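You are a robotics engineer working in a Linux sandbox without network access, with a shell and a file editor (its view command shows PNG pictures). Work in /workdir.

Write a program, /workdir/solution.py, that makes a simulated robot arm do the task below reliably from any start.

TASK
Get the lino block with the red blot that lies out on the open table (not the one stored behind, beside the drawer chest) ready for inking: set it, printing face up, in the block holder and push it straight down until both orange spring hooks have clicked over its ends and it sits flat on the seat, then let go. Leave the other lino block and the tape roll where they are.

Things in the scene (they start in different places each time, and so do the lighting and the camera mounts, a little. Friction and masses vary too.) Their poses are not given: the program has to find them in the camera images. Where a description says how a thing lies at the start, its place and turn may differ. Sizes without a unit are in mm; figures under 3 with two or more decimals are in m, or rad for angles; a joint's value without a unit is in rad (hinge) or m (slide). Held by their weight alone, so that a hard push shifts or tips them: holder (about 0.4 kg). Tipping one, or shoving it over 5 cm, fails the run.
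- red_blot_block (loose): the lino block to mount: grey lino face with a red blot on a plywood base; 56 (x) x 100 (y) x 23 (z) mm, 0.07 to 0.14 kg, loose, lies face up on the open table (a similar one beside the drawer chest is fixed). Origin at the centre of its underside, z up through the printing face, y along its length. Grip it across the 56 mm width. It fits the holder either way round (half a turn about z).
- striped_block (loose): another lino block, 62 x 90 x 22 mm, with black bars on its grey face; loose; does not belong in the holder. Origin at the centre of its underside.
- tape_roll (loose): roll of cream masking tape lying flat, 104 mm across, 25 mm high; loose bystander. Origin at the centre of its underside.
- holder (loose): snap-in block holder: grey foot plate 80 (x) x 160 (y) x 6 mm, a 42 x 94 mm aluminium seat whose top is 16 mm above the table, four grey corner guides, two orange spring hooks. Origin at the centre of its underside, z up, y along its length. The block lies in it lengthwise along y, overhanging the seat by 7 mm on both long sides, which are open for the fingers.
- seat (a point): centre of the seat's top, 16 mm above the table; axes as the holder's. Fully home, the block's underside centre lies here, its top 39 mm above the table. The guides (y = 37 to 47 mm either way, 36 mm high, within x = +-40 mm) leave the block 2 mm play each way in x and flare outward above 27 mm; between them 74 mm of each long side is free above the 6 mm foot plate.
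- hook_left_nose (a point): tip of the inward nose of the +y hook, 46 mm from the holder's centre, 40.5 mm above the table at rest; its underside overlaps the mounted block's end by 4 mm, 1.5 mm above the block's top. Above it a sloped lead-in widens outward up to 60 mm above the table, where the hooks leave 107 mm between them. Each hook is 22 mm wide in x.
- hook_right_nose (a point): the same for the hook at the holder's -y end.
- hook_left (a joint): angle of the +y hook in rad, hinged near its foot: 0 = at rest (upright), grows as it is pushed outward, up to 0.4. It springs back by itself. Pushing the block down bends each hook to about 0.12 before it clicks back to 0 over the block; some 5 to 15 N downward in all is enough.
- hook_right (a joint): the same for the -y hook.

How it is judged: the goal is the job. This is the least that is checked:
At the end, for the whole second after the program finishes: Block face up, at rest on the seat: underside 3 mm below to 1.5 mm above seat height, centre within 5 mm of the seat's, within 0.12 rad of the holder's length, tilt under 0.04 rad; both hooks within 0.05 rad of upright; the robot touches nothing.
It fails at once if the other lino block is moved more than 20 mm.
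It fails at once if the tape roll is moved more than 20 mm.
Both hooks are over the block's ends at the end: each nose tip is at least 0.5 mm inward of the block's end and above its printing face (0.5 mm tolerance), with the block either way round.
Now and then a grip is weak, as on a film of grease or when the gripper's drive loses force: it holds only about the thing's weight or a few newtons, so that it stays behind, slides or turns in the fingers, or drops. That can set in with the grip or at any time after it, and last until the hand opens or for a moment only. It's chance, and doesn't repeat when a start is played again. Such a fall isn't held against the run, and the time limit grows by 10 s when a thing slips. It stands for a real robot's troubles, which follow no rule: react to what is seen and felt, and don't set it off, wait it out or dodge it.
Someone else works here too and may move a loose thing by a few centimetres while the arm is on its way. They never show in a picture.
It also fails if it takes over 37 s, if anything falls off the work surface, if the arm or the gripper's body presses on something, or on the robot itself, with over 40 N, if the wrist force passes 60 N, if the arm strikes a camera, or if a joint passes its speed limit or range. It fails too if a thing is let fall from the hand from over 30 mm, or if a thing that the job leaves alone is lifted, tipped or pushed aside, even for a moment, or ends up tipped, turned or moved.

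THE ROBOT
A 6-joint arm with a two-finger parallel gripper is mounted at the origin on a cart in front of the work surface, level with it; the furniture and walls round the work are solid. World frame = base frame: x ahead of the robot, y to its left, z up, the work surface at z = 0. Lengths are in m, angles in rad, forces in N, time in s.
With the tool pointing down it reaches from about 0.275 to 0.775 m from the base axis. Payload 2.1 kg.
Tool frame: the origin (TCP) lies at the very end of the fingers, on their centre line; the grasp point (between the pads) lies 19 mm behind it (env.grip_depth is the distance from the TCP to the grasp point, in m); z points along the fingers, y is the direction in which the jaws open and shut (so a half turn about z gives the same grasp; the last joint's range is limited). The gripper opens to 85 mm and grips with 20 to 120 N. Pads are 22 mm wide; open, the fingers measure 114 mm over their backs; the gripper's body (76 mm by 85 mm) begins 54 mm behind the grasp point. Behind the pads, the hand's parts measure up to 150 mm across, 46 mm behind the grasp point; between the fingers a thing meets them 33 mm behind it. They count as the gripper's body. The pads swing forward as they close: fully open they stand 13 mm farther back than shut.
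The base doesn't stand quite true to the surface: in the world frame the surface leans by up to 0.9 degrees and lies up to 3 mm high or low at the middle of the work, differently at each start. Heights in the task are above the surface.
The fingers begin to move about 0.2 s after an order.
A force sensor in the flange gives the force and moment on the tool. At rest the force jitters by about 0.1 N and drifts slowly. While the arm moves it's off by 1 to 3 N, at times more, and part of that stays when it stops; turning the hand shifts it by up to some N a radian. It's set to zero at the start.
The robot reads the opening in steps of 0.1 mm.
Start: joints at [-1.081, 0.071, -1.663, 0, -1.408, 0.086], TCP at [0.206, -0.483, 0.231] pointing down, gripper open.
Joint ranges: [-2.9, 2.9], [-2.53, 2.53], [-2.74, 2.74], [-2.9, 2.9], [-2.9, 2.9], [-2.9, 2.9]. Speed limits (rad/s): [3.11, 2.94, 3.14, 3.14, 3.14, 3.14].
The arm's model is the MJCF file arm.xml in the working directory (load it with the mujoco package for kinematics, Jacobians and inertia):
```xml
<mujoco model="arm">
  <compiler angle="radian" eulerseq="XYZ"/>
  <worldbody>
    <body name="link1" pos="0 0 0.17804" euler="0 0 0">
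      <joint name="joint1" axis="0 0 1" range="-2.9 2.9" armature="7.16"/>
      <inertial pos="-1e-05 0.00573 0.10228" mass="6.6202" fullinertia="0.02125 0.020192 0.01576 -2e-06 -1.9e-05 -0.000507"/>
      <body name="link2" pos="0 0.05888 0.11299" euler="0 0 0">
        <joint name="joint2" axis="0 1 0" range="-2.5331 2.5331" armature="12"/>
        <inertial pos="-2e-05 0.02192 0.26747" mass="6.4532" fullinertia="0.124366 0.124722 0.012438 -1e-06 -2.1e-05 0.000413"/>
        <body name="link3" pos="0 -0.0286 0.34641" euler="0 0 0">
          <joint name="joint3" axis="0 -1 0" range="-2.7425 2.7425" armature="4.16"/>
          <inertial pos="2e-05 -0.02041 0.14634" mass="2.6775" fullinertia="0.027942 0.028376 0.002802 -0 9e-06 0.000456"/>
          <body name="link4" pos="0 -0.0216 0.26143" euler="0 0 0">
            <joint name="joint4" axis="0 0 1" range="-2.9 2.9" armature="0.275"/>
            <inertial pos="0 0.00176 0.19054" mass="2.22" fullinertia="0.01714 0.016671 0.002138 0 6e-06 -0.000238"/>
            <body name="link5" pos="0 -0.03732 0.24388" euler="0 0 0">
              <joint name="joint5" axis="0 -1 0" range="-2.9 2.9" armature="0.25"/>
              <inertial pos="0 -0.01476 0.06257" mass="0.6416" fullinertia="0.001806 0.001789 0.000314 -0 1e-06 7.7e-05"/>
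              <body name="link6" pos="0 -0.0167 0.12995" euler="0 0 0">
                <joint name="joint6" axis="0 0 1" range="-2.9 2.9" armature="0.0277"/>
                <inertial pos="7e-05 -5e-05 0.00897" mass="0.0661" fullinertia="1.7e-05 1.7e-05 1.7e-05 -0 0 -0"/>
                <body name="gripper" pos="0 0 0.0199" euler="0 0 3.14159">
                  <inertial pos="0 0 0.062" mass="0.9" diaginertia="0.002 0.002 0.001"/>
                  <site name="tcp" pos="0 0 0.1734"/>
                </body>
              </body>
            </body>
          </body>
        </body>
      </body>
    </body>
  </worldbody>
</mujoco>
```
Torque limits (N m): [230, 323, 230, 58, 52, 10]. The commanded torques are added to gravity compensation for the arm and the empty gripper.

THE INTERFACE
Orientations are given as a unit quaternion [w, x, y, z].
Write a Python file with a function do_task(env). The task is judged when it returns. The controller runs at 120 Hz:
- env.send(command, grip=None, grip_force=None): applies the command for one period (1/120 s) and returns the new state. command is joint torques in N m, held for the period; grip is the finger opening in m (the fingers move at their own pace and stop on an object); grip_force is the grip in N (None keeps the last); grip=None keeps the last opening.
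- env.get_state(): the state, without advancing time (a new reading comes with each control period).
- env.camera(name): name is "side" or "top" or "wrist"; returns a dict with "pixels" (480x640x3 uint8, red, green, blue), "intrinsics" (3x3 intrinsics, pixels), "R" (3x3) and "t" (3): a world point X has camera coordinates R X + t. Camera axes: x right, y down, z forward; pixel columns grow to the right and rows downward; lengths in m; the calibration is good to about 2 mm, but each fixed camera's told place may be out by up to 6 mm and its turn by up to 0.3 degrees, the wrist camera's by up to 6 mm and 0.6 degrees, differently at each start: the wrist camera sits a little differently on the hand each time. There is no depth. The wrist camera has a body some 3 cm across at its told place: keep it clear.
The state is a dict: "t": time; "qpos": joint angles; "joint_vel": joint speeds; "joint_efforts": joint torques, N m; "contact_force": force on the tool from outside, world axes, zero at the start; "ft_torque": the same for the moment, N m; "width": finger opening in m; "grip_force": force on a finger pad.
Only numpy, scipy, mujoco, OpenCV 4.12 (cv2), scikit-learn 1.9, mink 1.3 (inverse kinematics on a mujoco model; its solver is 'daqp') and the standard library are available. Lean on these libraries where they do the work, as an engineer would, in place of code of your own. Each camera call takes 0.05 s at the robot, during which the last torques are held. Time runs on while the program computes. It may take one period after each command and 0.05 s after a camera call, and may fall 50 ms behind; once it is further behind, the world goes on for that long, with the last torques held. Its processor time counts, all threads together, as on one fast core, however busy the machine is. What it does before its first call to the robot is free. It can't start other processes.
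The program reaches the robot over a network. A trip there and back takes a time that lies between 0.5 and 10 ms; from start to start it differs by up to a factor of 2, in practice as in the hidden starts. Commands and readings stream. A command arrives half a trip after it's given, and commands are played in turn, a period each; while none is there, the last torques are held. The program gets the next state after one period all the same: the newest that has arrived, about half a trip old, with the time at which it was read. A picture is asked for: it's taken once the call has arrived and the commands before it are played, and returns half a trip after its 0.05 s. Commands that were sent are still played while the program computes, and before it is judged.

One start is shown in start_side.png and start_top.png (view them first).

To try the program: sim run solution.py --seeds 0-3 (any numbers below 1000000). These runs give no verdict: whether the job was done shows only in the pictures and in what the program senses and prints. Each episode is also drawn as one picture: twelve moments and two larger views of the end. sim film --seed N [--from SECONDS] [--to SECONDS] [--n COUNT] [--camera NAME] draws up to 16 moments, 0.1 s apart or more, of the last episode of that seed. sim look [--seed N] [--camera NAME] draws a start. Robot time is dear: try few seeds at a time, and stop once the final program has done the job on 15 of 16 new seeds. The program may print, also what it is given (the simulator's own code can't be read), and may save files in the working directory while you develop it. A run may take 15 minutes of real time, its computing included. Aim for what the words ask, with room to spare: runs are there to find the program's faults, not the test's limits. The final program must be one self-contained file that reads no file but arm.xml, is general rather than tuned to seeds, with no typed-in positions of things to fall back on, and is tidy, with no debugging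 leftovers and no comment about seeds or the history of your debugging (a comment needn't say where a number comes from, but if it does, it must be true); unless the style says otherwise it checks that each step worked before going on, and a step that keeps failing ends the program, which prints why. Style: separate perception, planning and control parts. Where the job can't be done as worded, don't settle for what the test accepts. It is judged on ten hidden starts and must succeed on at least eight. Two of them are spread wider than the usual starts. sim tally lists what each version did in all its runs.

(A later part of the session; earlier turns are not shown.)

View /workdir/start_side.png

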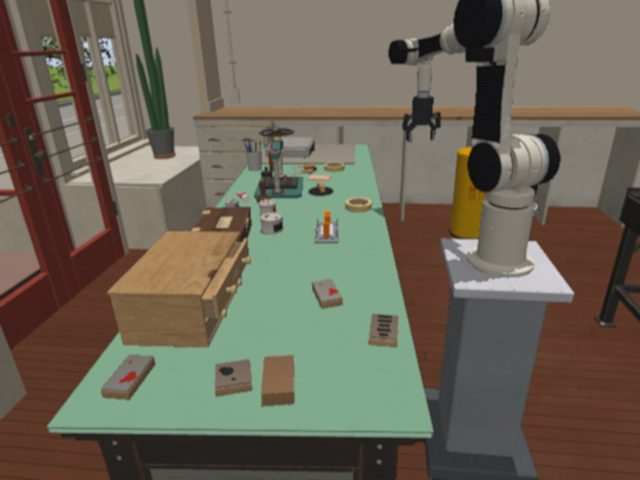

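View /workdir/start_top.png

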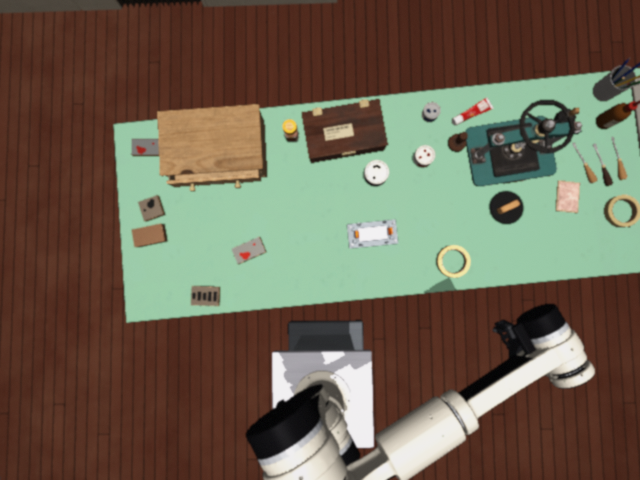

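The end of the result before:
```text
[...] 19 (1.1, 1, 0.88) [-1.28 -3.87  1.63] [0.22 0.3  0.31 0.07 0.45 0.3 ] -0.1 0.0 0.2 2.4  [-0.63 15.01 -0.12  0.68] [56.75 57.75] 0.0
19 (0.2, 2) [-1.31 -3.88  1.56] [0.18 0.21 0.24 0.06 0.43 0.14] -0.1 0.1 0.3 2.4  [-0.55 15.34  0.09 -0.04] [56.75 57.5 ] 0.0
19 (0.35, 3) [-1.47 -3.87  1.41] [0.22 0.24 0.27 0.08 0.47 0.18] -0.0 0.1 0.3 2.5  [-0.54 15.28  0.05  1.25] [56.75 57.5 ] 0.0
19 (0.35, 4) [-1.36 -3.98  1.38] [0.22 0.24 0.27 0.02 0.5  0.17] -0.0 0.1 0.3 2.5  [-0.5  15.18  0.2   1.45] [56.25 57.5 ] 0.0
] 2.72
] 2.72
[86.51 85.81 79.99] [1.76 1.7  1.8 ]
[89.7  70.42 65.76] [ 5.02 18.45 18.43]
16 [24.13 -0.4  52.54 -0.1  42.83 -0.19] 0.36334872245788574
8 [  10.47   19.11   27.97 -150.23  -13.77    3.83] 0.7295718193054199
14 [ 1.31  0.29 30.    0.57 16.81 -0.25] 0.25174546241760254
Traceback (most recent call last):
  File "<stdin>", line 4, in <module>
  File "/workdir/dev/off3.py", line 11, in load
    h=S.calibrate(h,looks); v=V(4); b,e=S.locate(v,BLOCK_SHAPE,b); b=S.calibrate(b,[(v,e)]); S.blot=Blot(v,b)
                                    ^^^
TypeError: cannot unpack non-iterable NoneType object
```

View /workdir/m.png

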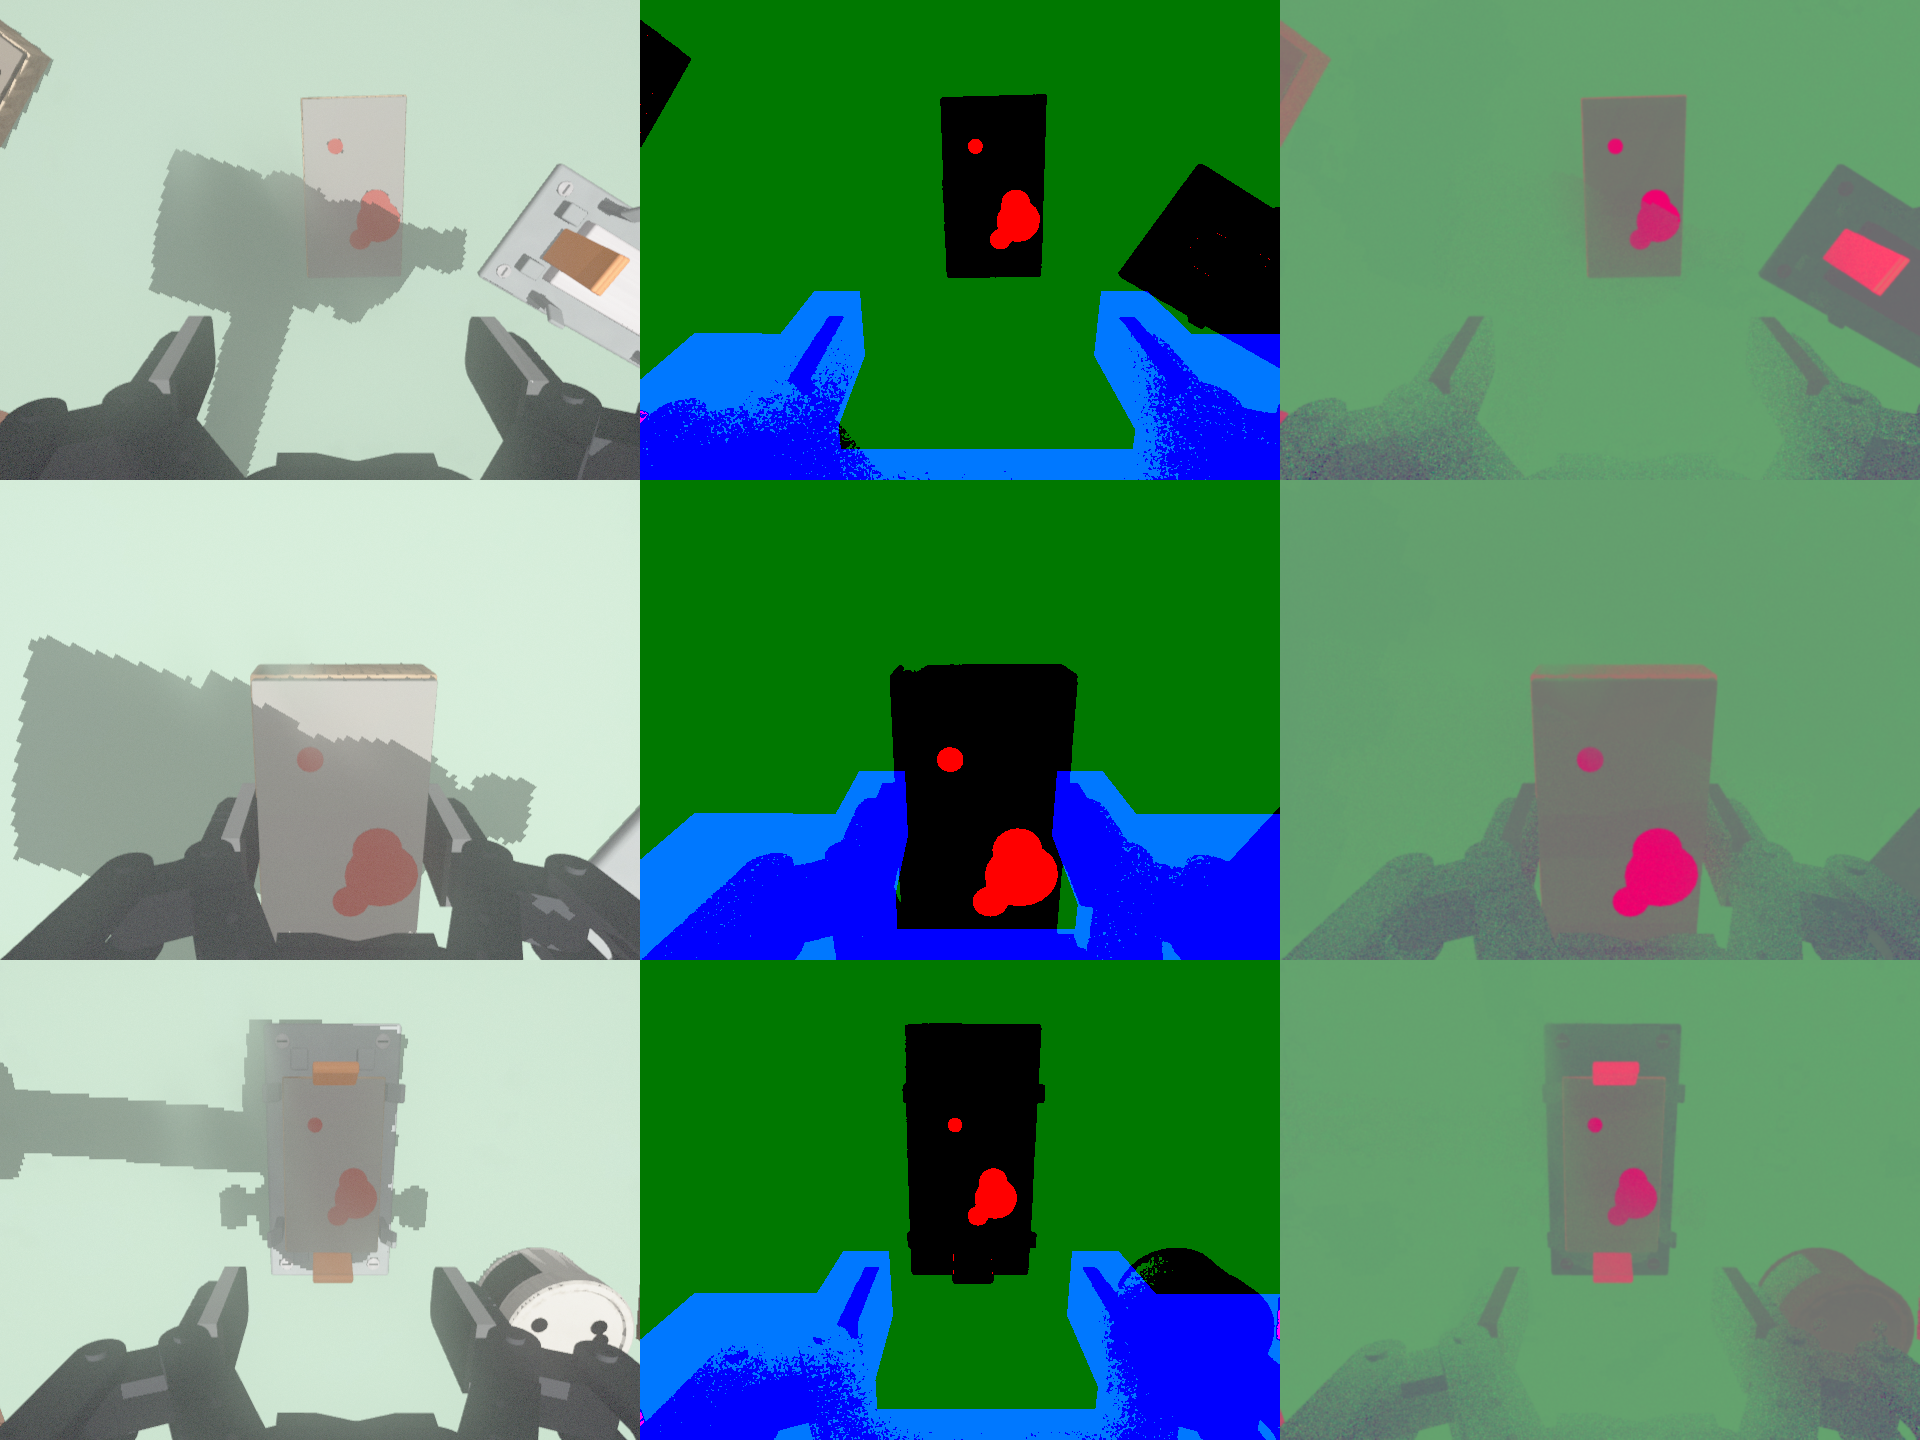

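```bash
cd /workdir; python - <<'E'
import sys,glob; sys.path.insert(0,'dev')
from off3 import *
P=pickle.load(open('data/r13.pkl','rb'))['pics']; S=Scene(); S.overhead=View(P[0]); b=S.survey(BLOCK_SHAPE); print(f(b))
W=lambda p:S.wrist_view(p,M.tool(p['s']['qpos']),p['s']['width'])
v=W(P[4]); fr,sc=search(v,BLOCK_SHAPE,b,.1,.002,np.arange(-1.57,1.57,.05)); print(f(fr),sc,np.bincount(find_edges(v,BLOCK_SHAPE,fr,.007).sides))
p=pickle.load(open('data/r18.pkl','rb'))['pics'][9]; p['pixels']=np.clip(p['pixels']*.55+np.random.normal(0,1.2,p['pixels'].shape),0,255).astype(np.uint8)
rows=[]
for q in (P[4],p,pickle.load(open('data/r8.pkl','rb'))['pics'][8]):
    v=W(q); rows.append(np.hstack([q['pixels'][...,::-1],np.dstack([(1-v.known)*255,v.table*120,v.red*255]).astype(np.uint8)]))
cv2.imwrite('m.png',np.vstack(rows))
E
```

View /workdir/m.png

```text
[507.71 352.19   0.    67.5    0.     0.  ]
[507.71 352.19   0.    67.5    0.     0.  ] 0.0 [ 0  0  0 14]
```

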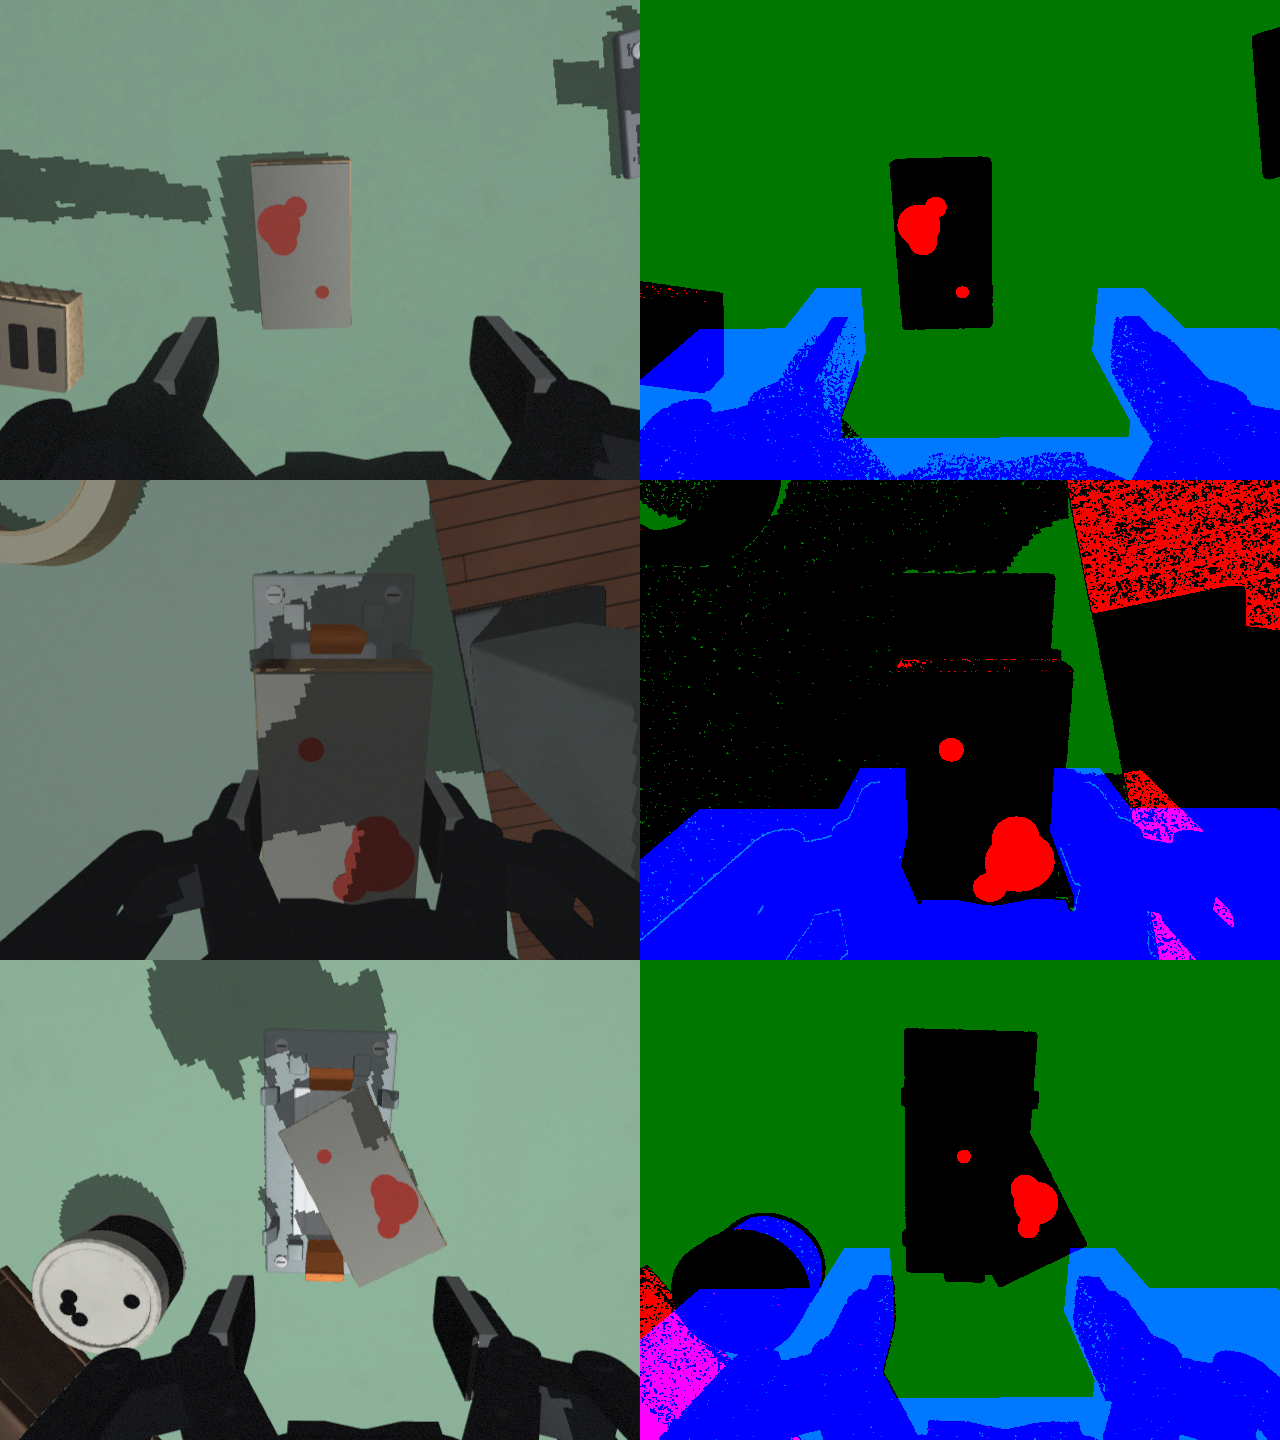

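```bash
cd /workdir; PYTHONPATH=dev python - <<'E'
from ed import edit
s=open('solution.py').read()
cut=lambda a,b:s[s.index(a):s.index(b)]
edit([
(cut("        redness, yellowness =","        self.orange ="),"        self.red = red_patches((warm - green) / 2 * ~self.dark, (warm + green) / 2)\n"),
("class View:",'''def red_patches(redness, yellowness):
    """Patches that are, as a whole, strongly red rather than brown or orange.

    Haze on the lens weakens colour unevenly, so a patch's rim is put at half the nearby peak.
    """
    half_peak = cv2.dilate(redness, np.ones((5, 5), np.uint8)) / 2
    reddish = (redness > np.maximum(0.05, half_peak)) & (yellowness < 0.075)
    _, labels, stats, _ = cv2.connectedComponentsWithStats(reddish.astype(np.uint8))
    red, yellow = (np.bincount(labels.ravel(), image.ravel()) / stats[:, cv2.CC_STAT_AREA]
                   for image in (redness, yellowness))
    return reddish & ((red > 0.1) & (yellow < 0.05))[labels]


class View:'''),
])
E
python dev/off10.py | cut -c1-150;  python dev/off6.py; python - <<'E'
import sys,glob; sys.path.insert(0,'dev')
from off3 import *
for n in range(27):
    if n==2: continue
    P,S,V,h,b=load(n); o=[]
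    for v in (S.overhead,V(4),V(6)):
        c=v.chroma[v.red&(v.known>0)]; o+=[len(c),np.median(np.c_[c[:,1]-c[:,0],c[:,1]+c[:,0]]/2,0)*100]
    print(n,*o)
for n,i in ((16,8),(8,8),(14,8),(13,8),(13,9),(12,8),(17,8)):
    P,S,V,h,b=load(n); T=M.tool(P[i]['s']['qpos'])@POINT_DOWN; t=time.time(); B=S.track_block(V(i),S.laid_flat(T)@shift(z=.076*(n==16))); print(n,None if B is None else f(relative(h,B)),time.time()-t)
E
```

```text
26 (1, 1, 1) [-0.14 -0.78  2.66] [0.56 0.25 0.61 0.06 0.7  0.48] -0.2 0.2 0.2 2.8  [-0.4  13.81 -1.29 -1.02] [57. 57.] 0.0
26 (0.55, 0.55, 0.55) [-0.32 -0.91  2.7 ] [0.46 0.17 0.48 0.05 0.73 0.34] -0.2 0.2 0.3 2.8  [-0.53 13.63 -1.69 -2.45] [57. 57.] 0.0
26 (1.1, 1, 0.88) [-0.15 -0.86  2.63] [0.49 0.18 0.5  0.07 0.73 0.37] -0.2 0.3 0.3 2.8  [-0.21 14.18 -0.97 -0.71] [57. 57.] 0.0
26 (0.2, 2) [-0.05 -0.69  2.74] [0.54 0.28 0.61 0.06 0.79 0.55] -0.1 0.2 0.3 2.7  [-0.35 13.87 -1.18 -0.92] [57.  56.5] 0.0
26 (0.35, 3) [-0.11 -0.71  2.67] [0.54 0.29 0.56 0.12 0.48 0.79] -0.1 0.2 0.2 2.7  [ 0.02 14.44 -0.48 -1.3 ] [57.  56.5] 0.0
26 (0.35, 4) FAIL UFuncTypeError(<ufunc 'solve'>, 'same_kind', dtype('O'), dtype('float64'), 1)
25 (1, 1, 1) [-1.66 -3.15  0.01] [0.16 0.09 0.09 0.08 0.11 0.26] -0.4 0.6 0.7 0.8  [-1.05 13.4  -1.77 -0.32] [57. 57.] 0.0
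25 (0.55, 0.55, 0.55) [-1.76 -3.07 -0.03] [0.19 0.14 0.16 0.17 0.15 0.41] -0.3 -0.7 - [-1.08 13.5  -1.73 -0.18] [57.25 57.  ] 0.17
25 (1.1, 1, 0.88) [-1.77 -3.12 -0.14] [0.19 0.15 0.14 0.08 0.21 0.41] -0.4 0.6 0.8 0.8  [-1.08 13.26 -1.84 -0.61] [57.25 57.  ] 0.0
25 (0.2, 2) [-1.55 -3.11 -0.03] [0.14 0.09 0.13 0.1  0.11 0.24] -0.5 0.7 0.8 0.8  [-0.94 13.45 -1.6  -0.74] [57. 57.] 0.0
25 (0.35, 3) [-1.37 -3.13 -0.09] [0.18 0.15 0.14 0.11 0.2  0.41] -0.6 0.9 1.0 1.0  [-0.92 13.48 -1.61 -0.78] [57. 57.] 0.0
25 (0.35, 4) FAIL UFuncTypeError(<ufunc 'solve'>, 'same_kind', dtype('O'), dtype('float64'), 1)
21 (1, 1, 1) [-0.6  -3.87  1.26] [0.42 0.19 1.37 0.26 0.31 0.41] -0.3 0.3 0.5 1.1  [-0.93 14.26 -1.07 -0.27] [57.25 56.75] 0.0
21 (0.55, 0.55, 0.55) [-1.04 -3.63  1.34] [0.29 0.16 1.51 0.26 0.3  0.22] -0.4 0.4 0.6 1.1  [-0.88 14.06 -0.64 -0.12] [57.25 57.  ] 0.0
21 (1.1, 1, 0.88) [-0.65 -3.72  1.21] [0.44 0.13 1.38 0.27 0.3  0.24] -0.4 0.4 0.5 1.0  [-1.04 13.95 -1.06 -0.09] [57.25 57.  ] 0.0
21 (0.2, 2) [-0.52 -3.82  1.19] [0.41 0.17 1.41 0.23 0.28 0.3 ] -0.4 0.4 0.5 1.0  [-1.2  13.71 -1.45 -0.32] [57.25 56.75] 0.0
21 (0.35, 3) [-0.55 -3.82  1.07] [0.42 0.26 1.52 0.23 0.29 0.56] -0.3 0.4 0.5 1.1  [-1.14 13.88 -1.42 -0.47] [57.25 56.75] 0.0
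21 (0.35, 4) [-0.57 -3.75  1.02] [0.53 0.32 1.83 0.21 0.51 0.68] -0.4 0.4 0.5 1.0  [-0.25 14.75  0.57 -2.69] [57.25 56.25] 0.0
18 (1, 1, 1) [ 0.32  2.46 -2.84] [0.16 0.25 0.2  0.05 0.26 0.31] -0.2 0.2 0.2 1.5  [ 1.18 12.19  2.64 -0.07] [56.25 57.75] 0.0
18 (0.55, 0.55, 0.55) [ 0.35  2.62 -2.76] [0.09 0.24 0.21 0.04 0.21 0.32] ----- [ 1.32 11.87  2.76  0.39] [56.25 57.75] 0.0
18 (1.1, 1, 0.88) [ 0.3   2.53 -2.87] [0.16 0.34 0.23 0.13 0.26 0.42] -0.4 0.3 0.2 1.4  [ 1.25 12.07  2.77  0.55] [56.25 57.75] 0.0
18 (0.2, 2) [ 0.33  2.53 -2.87] [0.16 0.23 0.22 0.05 0.25 0.37] -0.3 0.3 0.2 1.4  [ 1.18 12.21  2.71  0.12] [56.25 57.75] 0.0
18 (0.35, 3) [ 0.32  2.6  -2.87] [0.09 0.25 0.16 0.06 0.18 0.44] -0.3 0.2 0.1 1.4  [ 1.04 12.53  2.51  0.16] [56.25 57.75] 0.0
18 (0.35, 4) [ 0.31  2.5  -2.88] [0.18 0.23 0.29 0.04 0.27 0.45] -0.3 0.3 0.2 1.4  [ 0.76 12.71  2.02  1.31] [56.25 57.75] 0.0
19 (1, 1, 1) [-1.32 -3.89  1.6 ] [0.2  0.22 0.22 0.04 0.42 0.18] -0.1 0.1 0.2 2.4  [-0.38 14.97  0.38 -0.19] [56.75 58.  ] 0.0
19 (0.55, 0.55, 0.55) [-1.24 -3.99  1.57] [0.17 0.28 0.22 0.06 0.39 0.23] -0.1 0.1 0.3 2.5  [-0.52 14.88 -0.05  0.79] [56.75 58.  ] 0.0
19 (1.1, 1, 0.88) [-1.28 -3.87  1.63] [0.22 0.3  0.31 0.07 0.45 0.32] -0.1 0.0 0.2 2.4  [-0.63 15.01 -0.12  0.68] [56.75 57.75] 0.0
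19 (0.2, 2) [-1.31 -3.88  1.56] [0.18 0.21 0.24 0.06 0.43 0.14] -0.1 0.1 0.3 2.4  [-0.55 15.34  0.09 -0.04] [56.75 57.5 ] 0.0
19 (0.35, 3) [-1.47 -3.87  1.41] [0.22 0.24 0.27 0.08 0.47 0.18] -0.0 0.1 0.3 2.5  [-0.54 15.28  0.05  1.25] [56.75 57.5 ] 0.0
19 (0.35, 4) [-1.36 -3.98  1.38] [0.22 0.24 0.27 0.02 0.5  0.17] -0.0 0.1 0.3 2.5  [-0.5  15.18  0.2   1.45] [56.25 57.5 ] 0.0
1 [571. 264.  75.] 2.78 [636.  53. 112.] 2.79
2 [450. 323.  30.] 2.76 [ 551. -203.   68.] 2.93
3 [401. 407.  15.] 2.81 [ 367. -254.   97.] 2.72
4 [409. 333.  75.] 2.72 [528. -10.  68.] 2.82
5 [472.  85.  15.] 2.87 [ 535. -104.   75.] 2.79
6 [579.  62. 135.] 2.88 [512. -87.  82.] 2.84
8 [458. 265. 142.] 2.78 [ 420. -167.   75.] 2.84
9 [439. 114.   7.] 2.8 [451. -30. 105.] 2.84
10 [592. 251. 112.] 2.89 [557. -79. 105.] 2.9
11 [428. 439.  53.] 2.85 [ 507. -126.   68.] 2.85
12 [351. 173.   7.] 2.76 [489. -68.  60.] 2.81
13 [476. 405. 135.] 2.83 [ 537. -133.   68.] 2.87
14 [481. 398.  60.] 2.8 [569. -36.  75.] 2.86
15 [481. 240. 127.] 2.81 [ 505. -115.  112.] 2.82
16 [466. 222.  82.] 2.8 [637. -32.  60.] 2.84
17 [578. 270. 120.] 2.83 [ 493. -230.   82.] 2.87
18 [409. 128. 127.] 2.77 [543. -81.  82.] 2.86
19 [449. 165.  23.] 2.85 [ 458. -100.   68.] 2.83
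20 [470. 217. 112.] 2.83 [484.  41.  68.] 2.87
21 [521. 153. 165.] 2.78 [531. -97.  90.] 2.83
22 [434. 158.  45.] 2.8 [516. -65.  68.] 2.83
23 [454.  86. 127.] 2.83 [ 467. -134.   97.] 2.85
24 [420. 374.  97.] 2.83 [615.   3.  68.] 2.86
25 [563. 304. 142.] 2.84 [ 461. -262.   90.] 2.78
26 [452. 238. 158.] 2.82 [ 479. -183.   82.] 2.82
27 [458. 247. 165.] 2.89 [598. -58. 105.] 2.83
28 [596. 233.   0.] 2.77 [ 598. -121.   75.] 2.85
29 [564. 241.  97.] 2.79 [561.  -8.  68.] 2.77
30 [554. 261.  68.] 2.79 [384. -69.  75.] 2.89
31 [557.  55.  45.] 2.79 [ 466. -237.   90.] 2.78
32 [569. 339. 127.] 2.9 [ 591. -137.   90.] 2.83
33 [603.  53.  75.] 2.82 [426. -85.  82.] 2.77
0 452 [32.13  3.46] 2071 [29.68  2.62] 5258 [34.67  2.54]
1 452 [32.13  3.46] 2002 [30.54  2.65] 5234 [34.63  2.52]
3 510 [28.9  3.1] 2174 [33.53  2.9 ] 6400 [31.65  3.16]
4 492 [30.35  3.07] 1916 [36.84  2.17] 5063 [37.26  2.25]
5 433 [31.91  2.98] 2181 [33.51  2.98] 5937 [32.1  2.7]
6 3422 [13.25  4.76] 3914 [35.12  2.42] 6198 [35.25  2.27]
7 466 [27.76  3.41] 2304 [37.93  3.12] 6578 [38.36  3.08]
8 443 [31.73  3.29] 2009 [37.22  2.6 ] 5131 [37.54  2.87]
9 475 [27.16  3.4 ] 1946 [36.75  2.69] 5358 [36.97  2.75]
10 451 [31.6  3.2] 2398 [35.79  2.57] 6559 [35.73  2.57]
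11 442 [29.71  3.13] 2112 [30.14  2.9 ] 5458 [31.68  2.66]
12 476 [26.42  3.49] 1959 [36.11  2.59] 5279 [34.45  2.89]
13 362 [31.96  3.31] 2032 [31.95  2.55] 6415 [28.57  2.62]
14 618 [23.02  3.51] 2255 [36.66  2.76] 6568 [35.07  2.82]
15 475 [27.16  3.4 ] 2057 [37.08  2.65] 5516 [36.93  2.74]
16 442 [29.71  3.13] 2116 [30.09  2.91] 6296 [33.04  2.6 ]
17 476 [26.42  3.49] 1965 [36.13  2.6 ] 5287 [34.46  2.87]
18 350 [30.61  3.4 ] 1791 [35.7   2.89] 4950 [33.69  2.89]
19 488 [27.3   3.12] 1922 [36.96  2.86] 5239 [36.92  2.87]
20 442 [29.71  3.13] 2117 [30.15  2.9 ] 6290 [32.94  2.59]
21 296 [27.17  3.76] 2047 [29.67  2.83] 5233 [29.18  2.82]
22 583 [23.02  3.65] 1840 [27.04  3.16] 5094 [35.26  2.57]
23 437 [28.68  3.42] 1974 [37.05  2.49] 5450 [35.44  2.59]
24 459 [31.32  3.35] 2203 [36.51  2.87] 6250 [34.29  2.7 ]
25 571 [23.3   3.55] 2118 [33.62  2.84] 5144 [29.97  2.38]
26 463 [30.45  3.17] 2132 [19.83  2.93] 5410 [28.06  2.3 ]
16 [24.13 -0.4  52.54 -0.1  42.83 -0.19] 0.2608919143676758
8 [  10.47   19.11   27.97 -150.23  -13.77    3.83] 0.23438072204589844
14 [ 1.31  0.29 30.    0.57 16.81 -0.25] 0.3920159339904785
13 [12.26  1.35 38.48 -0.62 27.8   0.56] 0.530501127243042
13 [11.49  2.12 38.57 -0.39 25.75  2.13] 0.44777464866638184
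12 [128.41  29.69   0.48  42.11  -2.47   2.61] 0.04834175109863281
17 [130.66  28.39   0.28  46.76  -0.46   5.56] 0.09785676002502441
```

```bash
cd /workdir; awk 'length>100' solution.py; md5sum solution.py; sim run solution.py --seeds 3000-3007 | grep -v drawn; python dev/ends.py 3000 3007
```

View /workdir/m.png

```text
547801d18136f94c0549c930254412e9  solution.py
seed 3000: ran (20.89 s, 2.17 s of it while the program computed)
  peaks (forces smoothed over 0.04 s; joint_speed as a share of its limit): {'wrist_N': 18.72, 'joint_speed': 0.71}; upsets: ['red_blot_block was moved 17 mm at 4.4 s']
  printed:
    Done: the block sits on the seat and both hooks have sprung back over it.
seed 3001: ran (21.38 s, 2.36 s of it while the program computed)
  peaks (forces smoothed over 0.04 s; joint_speed as a share of its limit): {'wrist_N': 16.87, 'joint_speed': 0.71}
  printed:
    Done: the block sits on the seat and both hooks have sprung back over it.
seed 3002: ran (20.46 s, 2.36 s of it while the program computed)
  peaks (forces smoothed over 0.04 s; joint_speed as a share of its limit): {'wrist_N': 17.33, 'joint_speed': 0.71}
  printed:
    Done: the block sits on the seat and both hooks have sprung back over it.
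seed 3003: ran (20.95 s, 2.32 s of it while the program computed)
  peaks (forces smoothed over 0.04 s; joint_speed as a share of its limit): {'wrist_N': 18.1, 'joint_speed': 0.71}
  printed:
    Done: the block sits on the seat and both hooks have sprung back over it.
seed 3004: ran (19.55 s, 2.0 s of it while the program computed)
  peaks (forces smoothed over 0.04 s; joint_speed as a share of its limit): {'wrist_N': 17.82, 'joint_speed': 0.71}
  printed:
    Done: the block sits on the seat and both hooks have sprung back over it.
seed 3005: ran (18.83 s, 2.27 s of it while the program computed)
  peaks (forces smoothed over 0.04 s; joint_speed as a share of its limit): {'wrist_N': 15.96, 'joint_speed': 0.71}; upsets: ['red_blot_block was moved 35 mm at 5.2 s']
  printed:
    Done: the block sits on the seat and both hooks have sprung back over it.
seed 3006: ran (19.89 s, 2.19 s of it while the program computed)
  peaks (forces smoothed over 0.04 s; joint_speed as a share of its limit): {'wrist_N': 17.24, 'joint_speed': 0.71}; upsets: ['red_blot_block was moved 27 mm at 5.0 s']
  printed:
    Done: the block sits on the seat and both hooks have sprung back over it.
seed 3007: ran (18.85 s, 1.99 s of it while the program computed)
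  peaks (forces smoothed over 0.04 s; joint_speed as a share of its limit): {'wrist_N': 18.09, 'joint_speed': 0.71}; upsets: ['red_blot_block was moved 22 mm at 5.2 s']
  printed:
    Done: the block sits on the seat and both hooks have sprung back over it.
8 run
```

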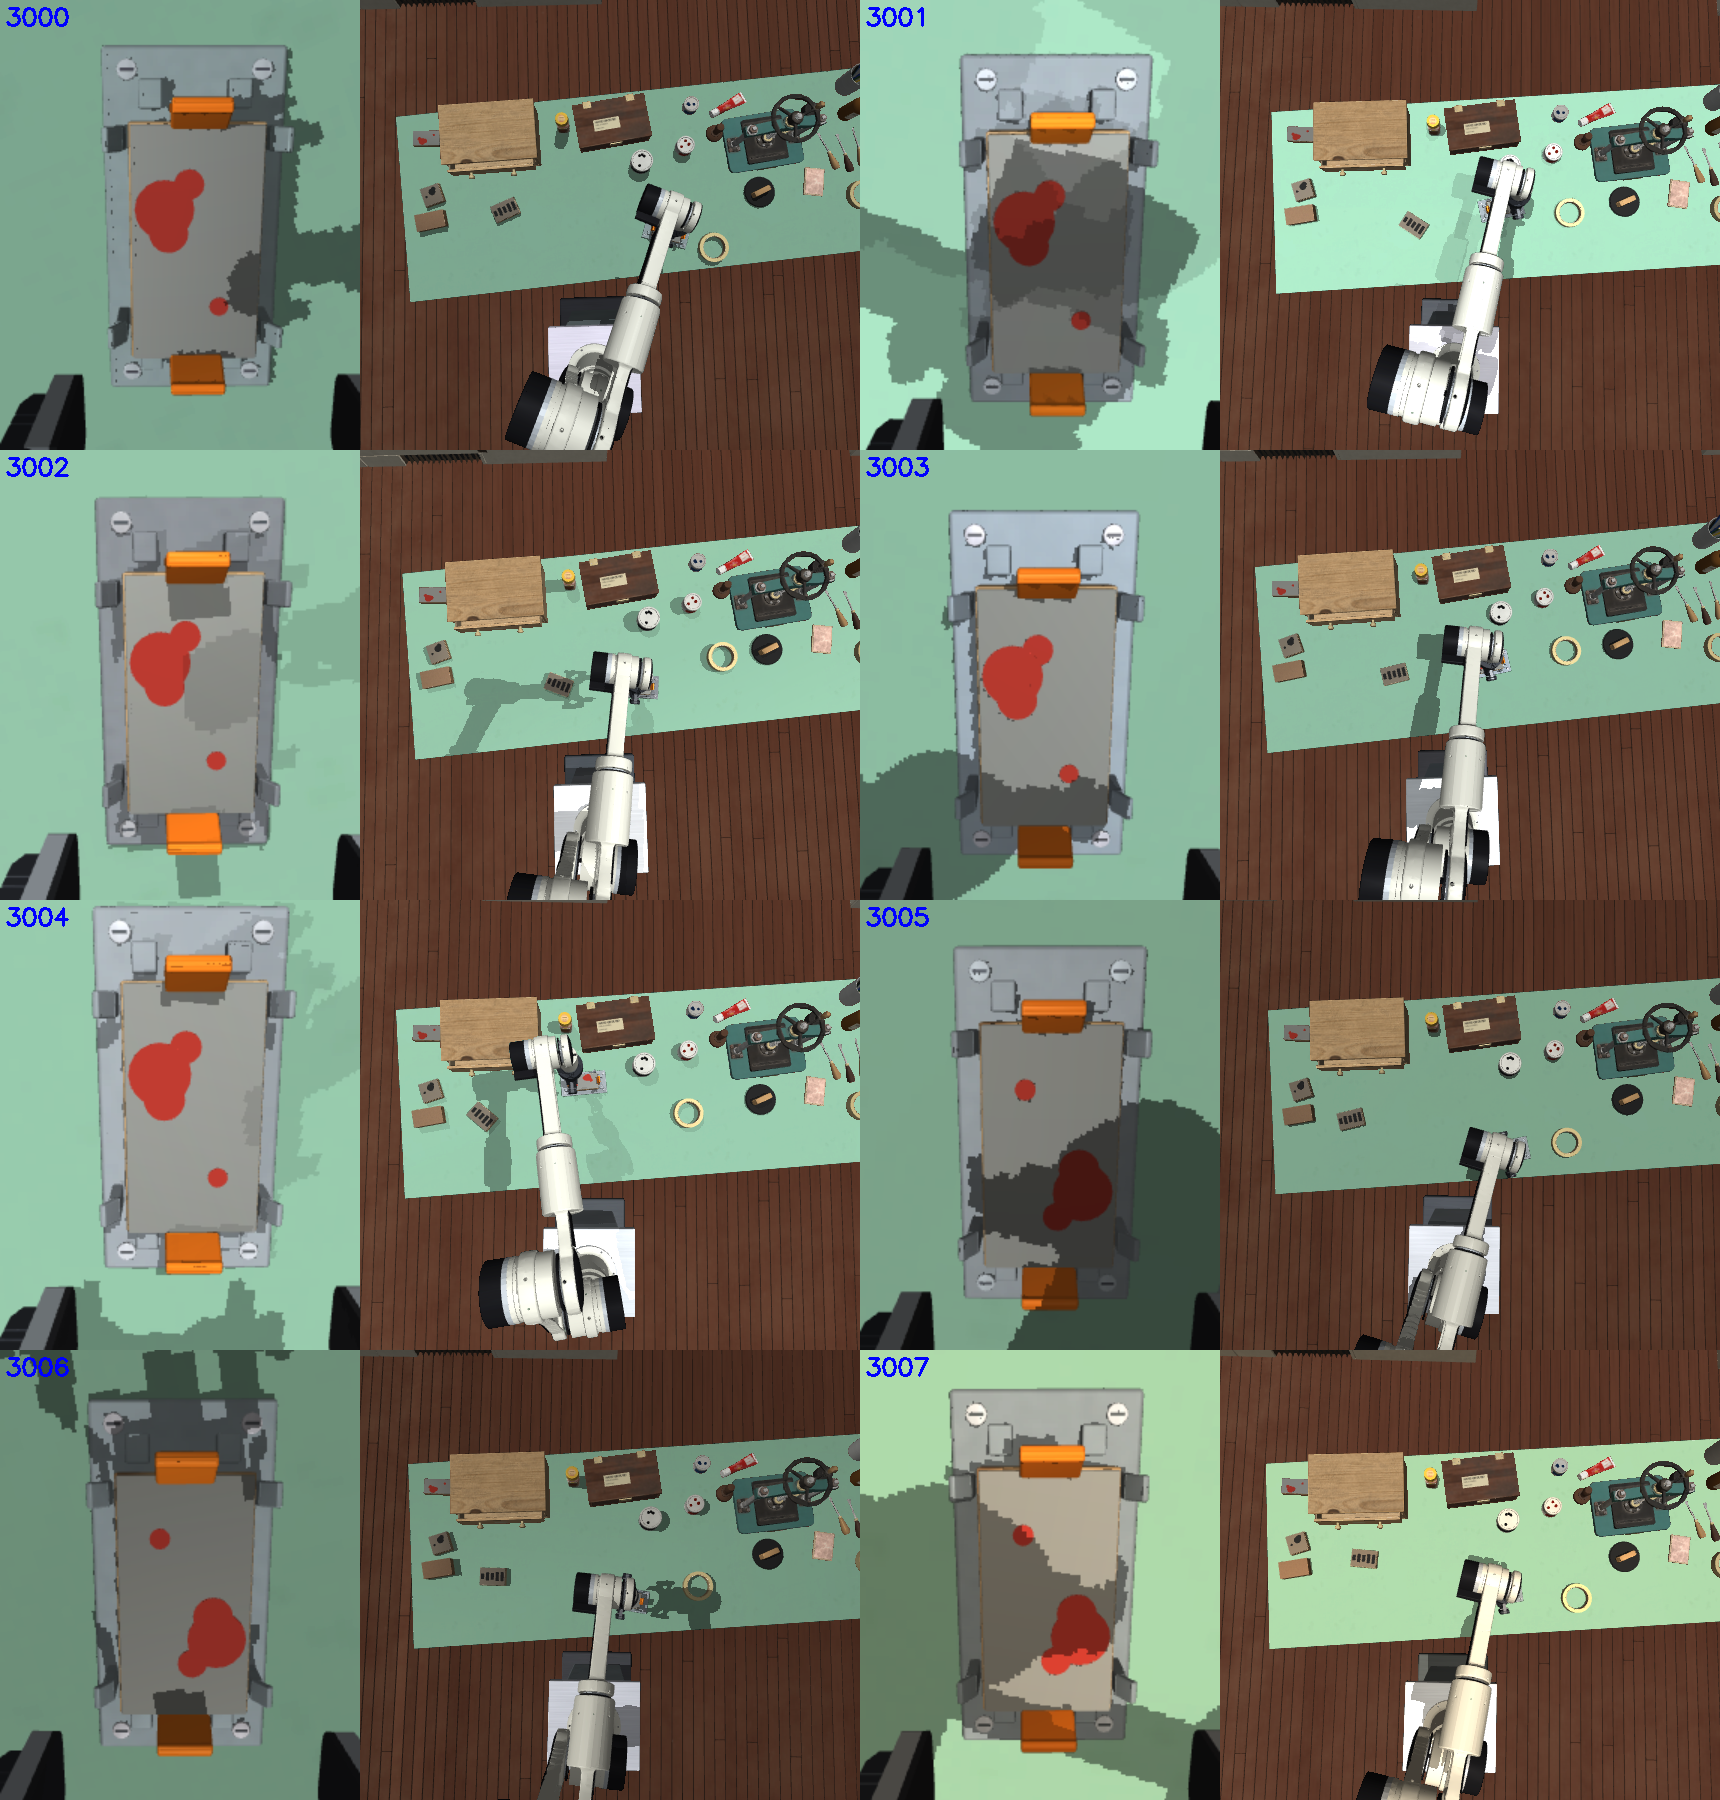

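```bash
cd /workdir; sim run solution.py --seeds 3008-3015 | grep -v drawn; python dev/ends.py 3008 3015; md5sum solution.py; sim tally | cut -c1-220 | tail -50; grep -n "#" solution.py | cut -c1-130
```

View /workdir/m.png

```text
seed 3008: ran (21.76 s, 2.02 s of it while the program computed)
  peaks (forces smoothed over 0.04 s; joint_speed as a share of its limit): {'wrist_N': 16.95, 'joint_speed': 0.71}; upsets: ['red_blot_block was moved 26 mm at 5.3 s']
  printed:
    Done: the block sits on the seat and both hooks have sprung back over it.
seed 3009: ran (17.57 s, 2.04 s of it while the program computed)
  peaks (forces smoothed over 0.04 s; joint_speed as a share of its limit): {'wrist_N': 15.06, 'joint_speed': 0.71}; upsets: ['red_blot_block was moved 21 mm at 2.5 s']
  printed:
    Done: the block sits on the seat and both hooks have sprung back over it.
seed 3010: ran (17.8 s, 1.9 s of it while the program computed)
  peaks (forces smoothed over 0.04 s; joint_speed as a share of its limit): {'wrist_N': 16.62, 'joint_speed': 0.7}; upsets: ['red_blot_block was moved 18 mm at 4.3 s']
  printed:
    Done: the block sits on the seat and both hooks have sprung back over it.
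seed 3011: ran (22.4 s, 2.24 s of it while the program computed)
  peaks (forces smoothed over 0.04 s; joint_speed as a share of its limit): {'wrist_N': 15.7, 'joint_speed': 0.71}; upsets: ['red_blot_block was moved 27 mm at 4.9 s']
  printed:
    Done: the block sits on the seat and both hooks have sprung back over it.
seed 3012: ran (19.61 s, 2.11 s of it while the program computed)
  peaks (forces smoothed over 0.04 s; joint_speed as a share of its limit): {'wrist_N': 16.74, 'joint_speed': 0.71}
  printed:
    Done: the block sits on the seat and both hooks have sprung back over it.
seed 3013: ran (18.64 s, 1.97 s of it while the program computed)
  peaks (forces smoothed over 0.04 s; joint_speed as a share of its limit): {'wrist_N': 17.57, 'joint_speed': 0.7}
  printed:
    Done: the block sits on the seat and both hooks have sprung back over it.
seed 3014: ran (19.36 s, 2.1 s of it while the program computed)
  peaks (forces smoothed over 0.04 s; joint_speed as a share of its limit): {'wrist_N': 16.0, 'joint_speed': 0.71}; upsets: ['red_blot_block was moved 22 mm at 5.2 s']
  printed:
    Done: the block sits on the seat and both hooks have sprung back over it.
seed 3015: ran (20.52 s, 2.73 s of it while the program computed)
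  peaks (forces smoothed over 0.04 s; joint_speed as a share of its limit): {'wrist_N': 19.06, 'joint_speed': 0.71}; upsets: ['red_blot_block was moved 17 mm at 4.8 s']
  printed:
    Done: the block sits on the seat and both hooks have sprung back over it.
8 run
547801d18136f94c0549c930254412e9  solution.py
versions 1-6: 11 runs
version 7, dev/traced.py: 2 runs, on seeds 23,31; peak wrist force 43 N, highest fall 0 mm, largest shift of a thing to be left alone 0 mm
version 8, dev/traced.py: 2 runs, on seeds 16,26; peak wrist force 19 N, highest fall 10 mm, largest shift of a thing to be left alone 0 mm
version 9, dev/traced.py: 2 runs, on seeds 12,20; peak wrist force 29 N, highest fall 14 mm, largest shift of a thing to be left alone 0 mm
version 10, dev/traced.py: 2 runs, on seeds 16,31; peak wrist force 18 N, highest fall 1 mm, largest shift of a thing to be left alone 2 mm
version 11, dev/traced.py: 1 runs, on seeds 26; peak wrist force 17 N, highest fall 12 mm, largest shift of a thing to be left alone 0 mm
version 12, dev/traced.py: 5 runs, on seeds 16,100-103; peak wrist force 19 N, highest fall 0 mm, largest shift of a thing to be left alone 0 mm
version 13, dev/traced.py: 2 runs, on seeds 21,29; peak wrist force 18 N, highest fall 0 mm, largest shift of a thing to be left alone 0 mm
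version 14, solution.py: 8 runs, on seeds 1000-1007; peak wrist force 18 N, highest fall 45 mm, largest shift of a thing to be left alone 0 mm
version 15, dev/traced.py: 1 runs, on seeds 1003; peak wrist force 16 N, highest fall 0 mm, largest shift of a thing to be left alone 0 mm
version 16, solution.py: 9 runs, on seeds 1003,2000-2007; peak wrist force 19 N, highest fall 0 mm, largest shift of a thing to be left alone 0 mm
version 17, dev/traced.py: 1 runs, on seeds 2000; peak wrist force 18 N, highest fall 0 mm, largest shift of a thing to be left alone 0 mm
version 18, solution.py as it stands: 16 runs, on seeds 3000-3015; peak wrist force 19 N, highest fall 0 mm, largest shift of a thing to be left alone 0 mm
28:LINO = np.array([0.0975, 0.053])     # the printing face is set in a little from the plywood
29:PLATE = np.array([0.1594, 0.0794, 0.006])    # the foot plate's outline as it shows in pictures
35:HOVER_Z = 0.076                      # underside of the carried block
36:LOOK_Z = 0.13                        # TCP, for an overview with the wrist camera
37:APPROACH = 0.04                      # TCP above the grip, for the last look
45:# The hand's outermost points in the tool frame: knuckles, a held block's corners, the camera.
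63:# ------------------------------------------------------------------ geometry
120:# ---------------------------------------------------------------- perception
122:# Model points on an outline, the pixels where they were seen, the outline's normals
123:# in the picture, and the side of the rectangle each belongs to.
125:# A rectangular thing: the size and height of its top, how far down its sides share the top's
126:# colour, the radius of its edges, how much a step in greenness and in warmth counts as its
127:# outline, and the colour of its marks. A mark is (x, z, patch size, coloured share of the patch).
174:        # Colours fade where the picture is close to overexposed.
569:# ------------------------------------------------------------------ planning
755:# ------------------------------------------------------------------- control
852:# ------------------------------------------------------------------- the job
862:        self.held = None            # the block's pose in the tool frame while it's gripped
863:        self.view_error = None      # from the block's measured pose to its pose flat on the table
864:        self.parking = None         # where the block last lay flat on the table
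865:        self.airborne = False       # nothing but the fingers bears the block
866:        self.latched = False        # the last inspection showed both hooks over the block
1053:        self.arm.squeeze = LIGHT_GRIP_FORCE     # lets the table turn a drooping block level
1106:            # The hook that clicks last drags the loose holder along and shortens one overlap.
```

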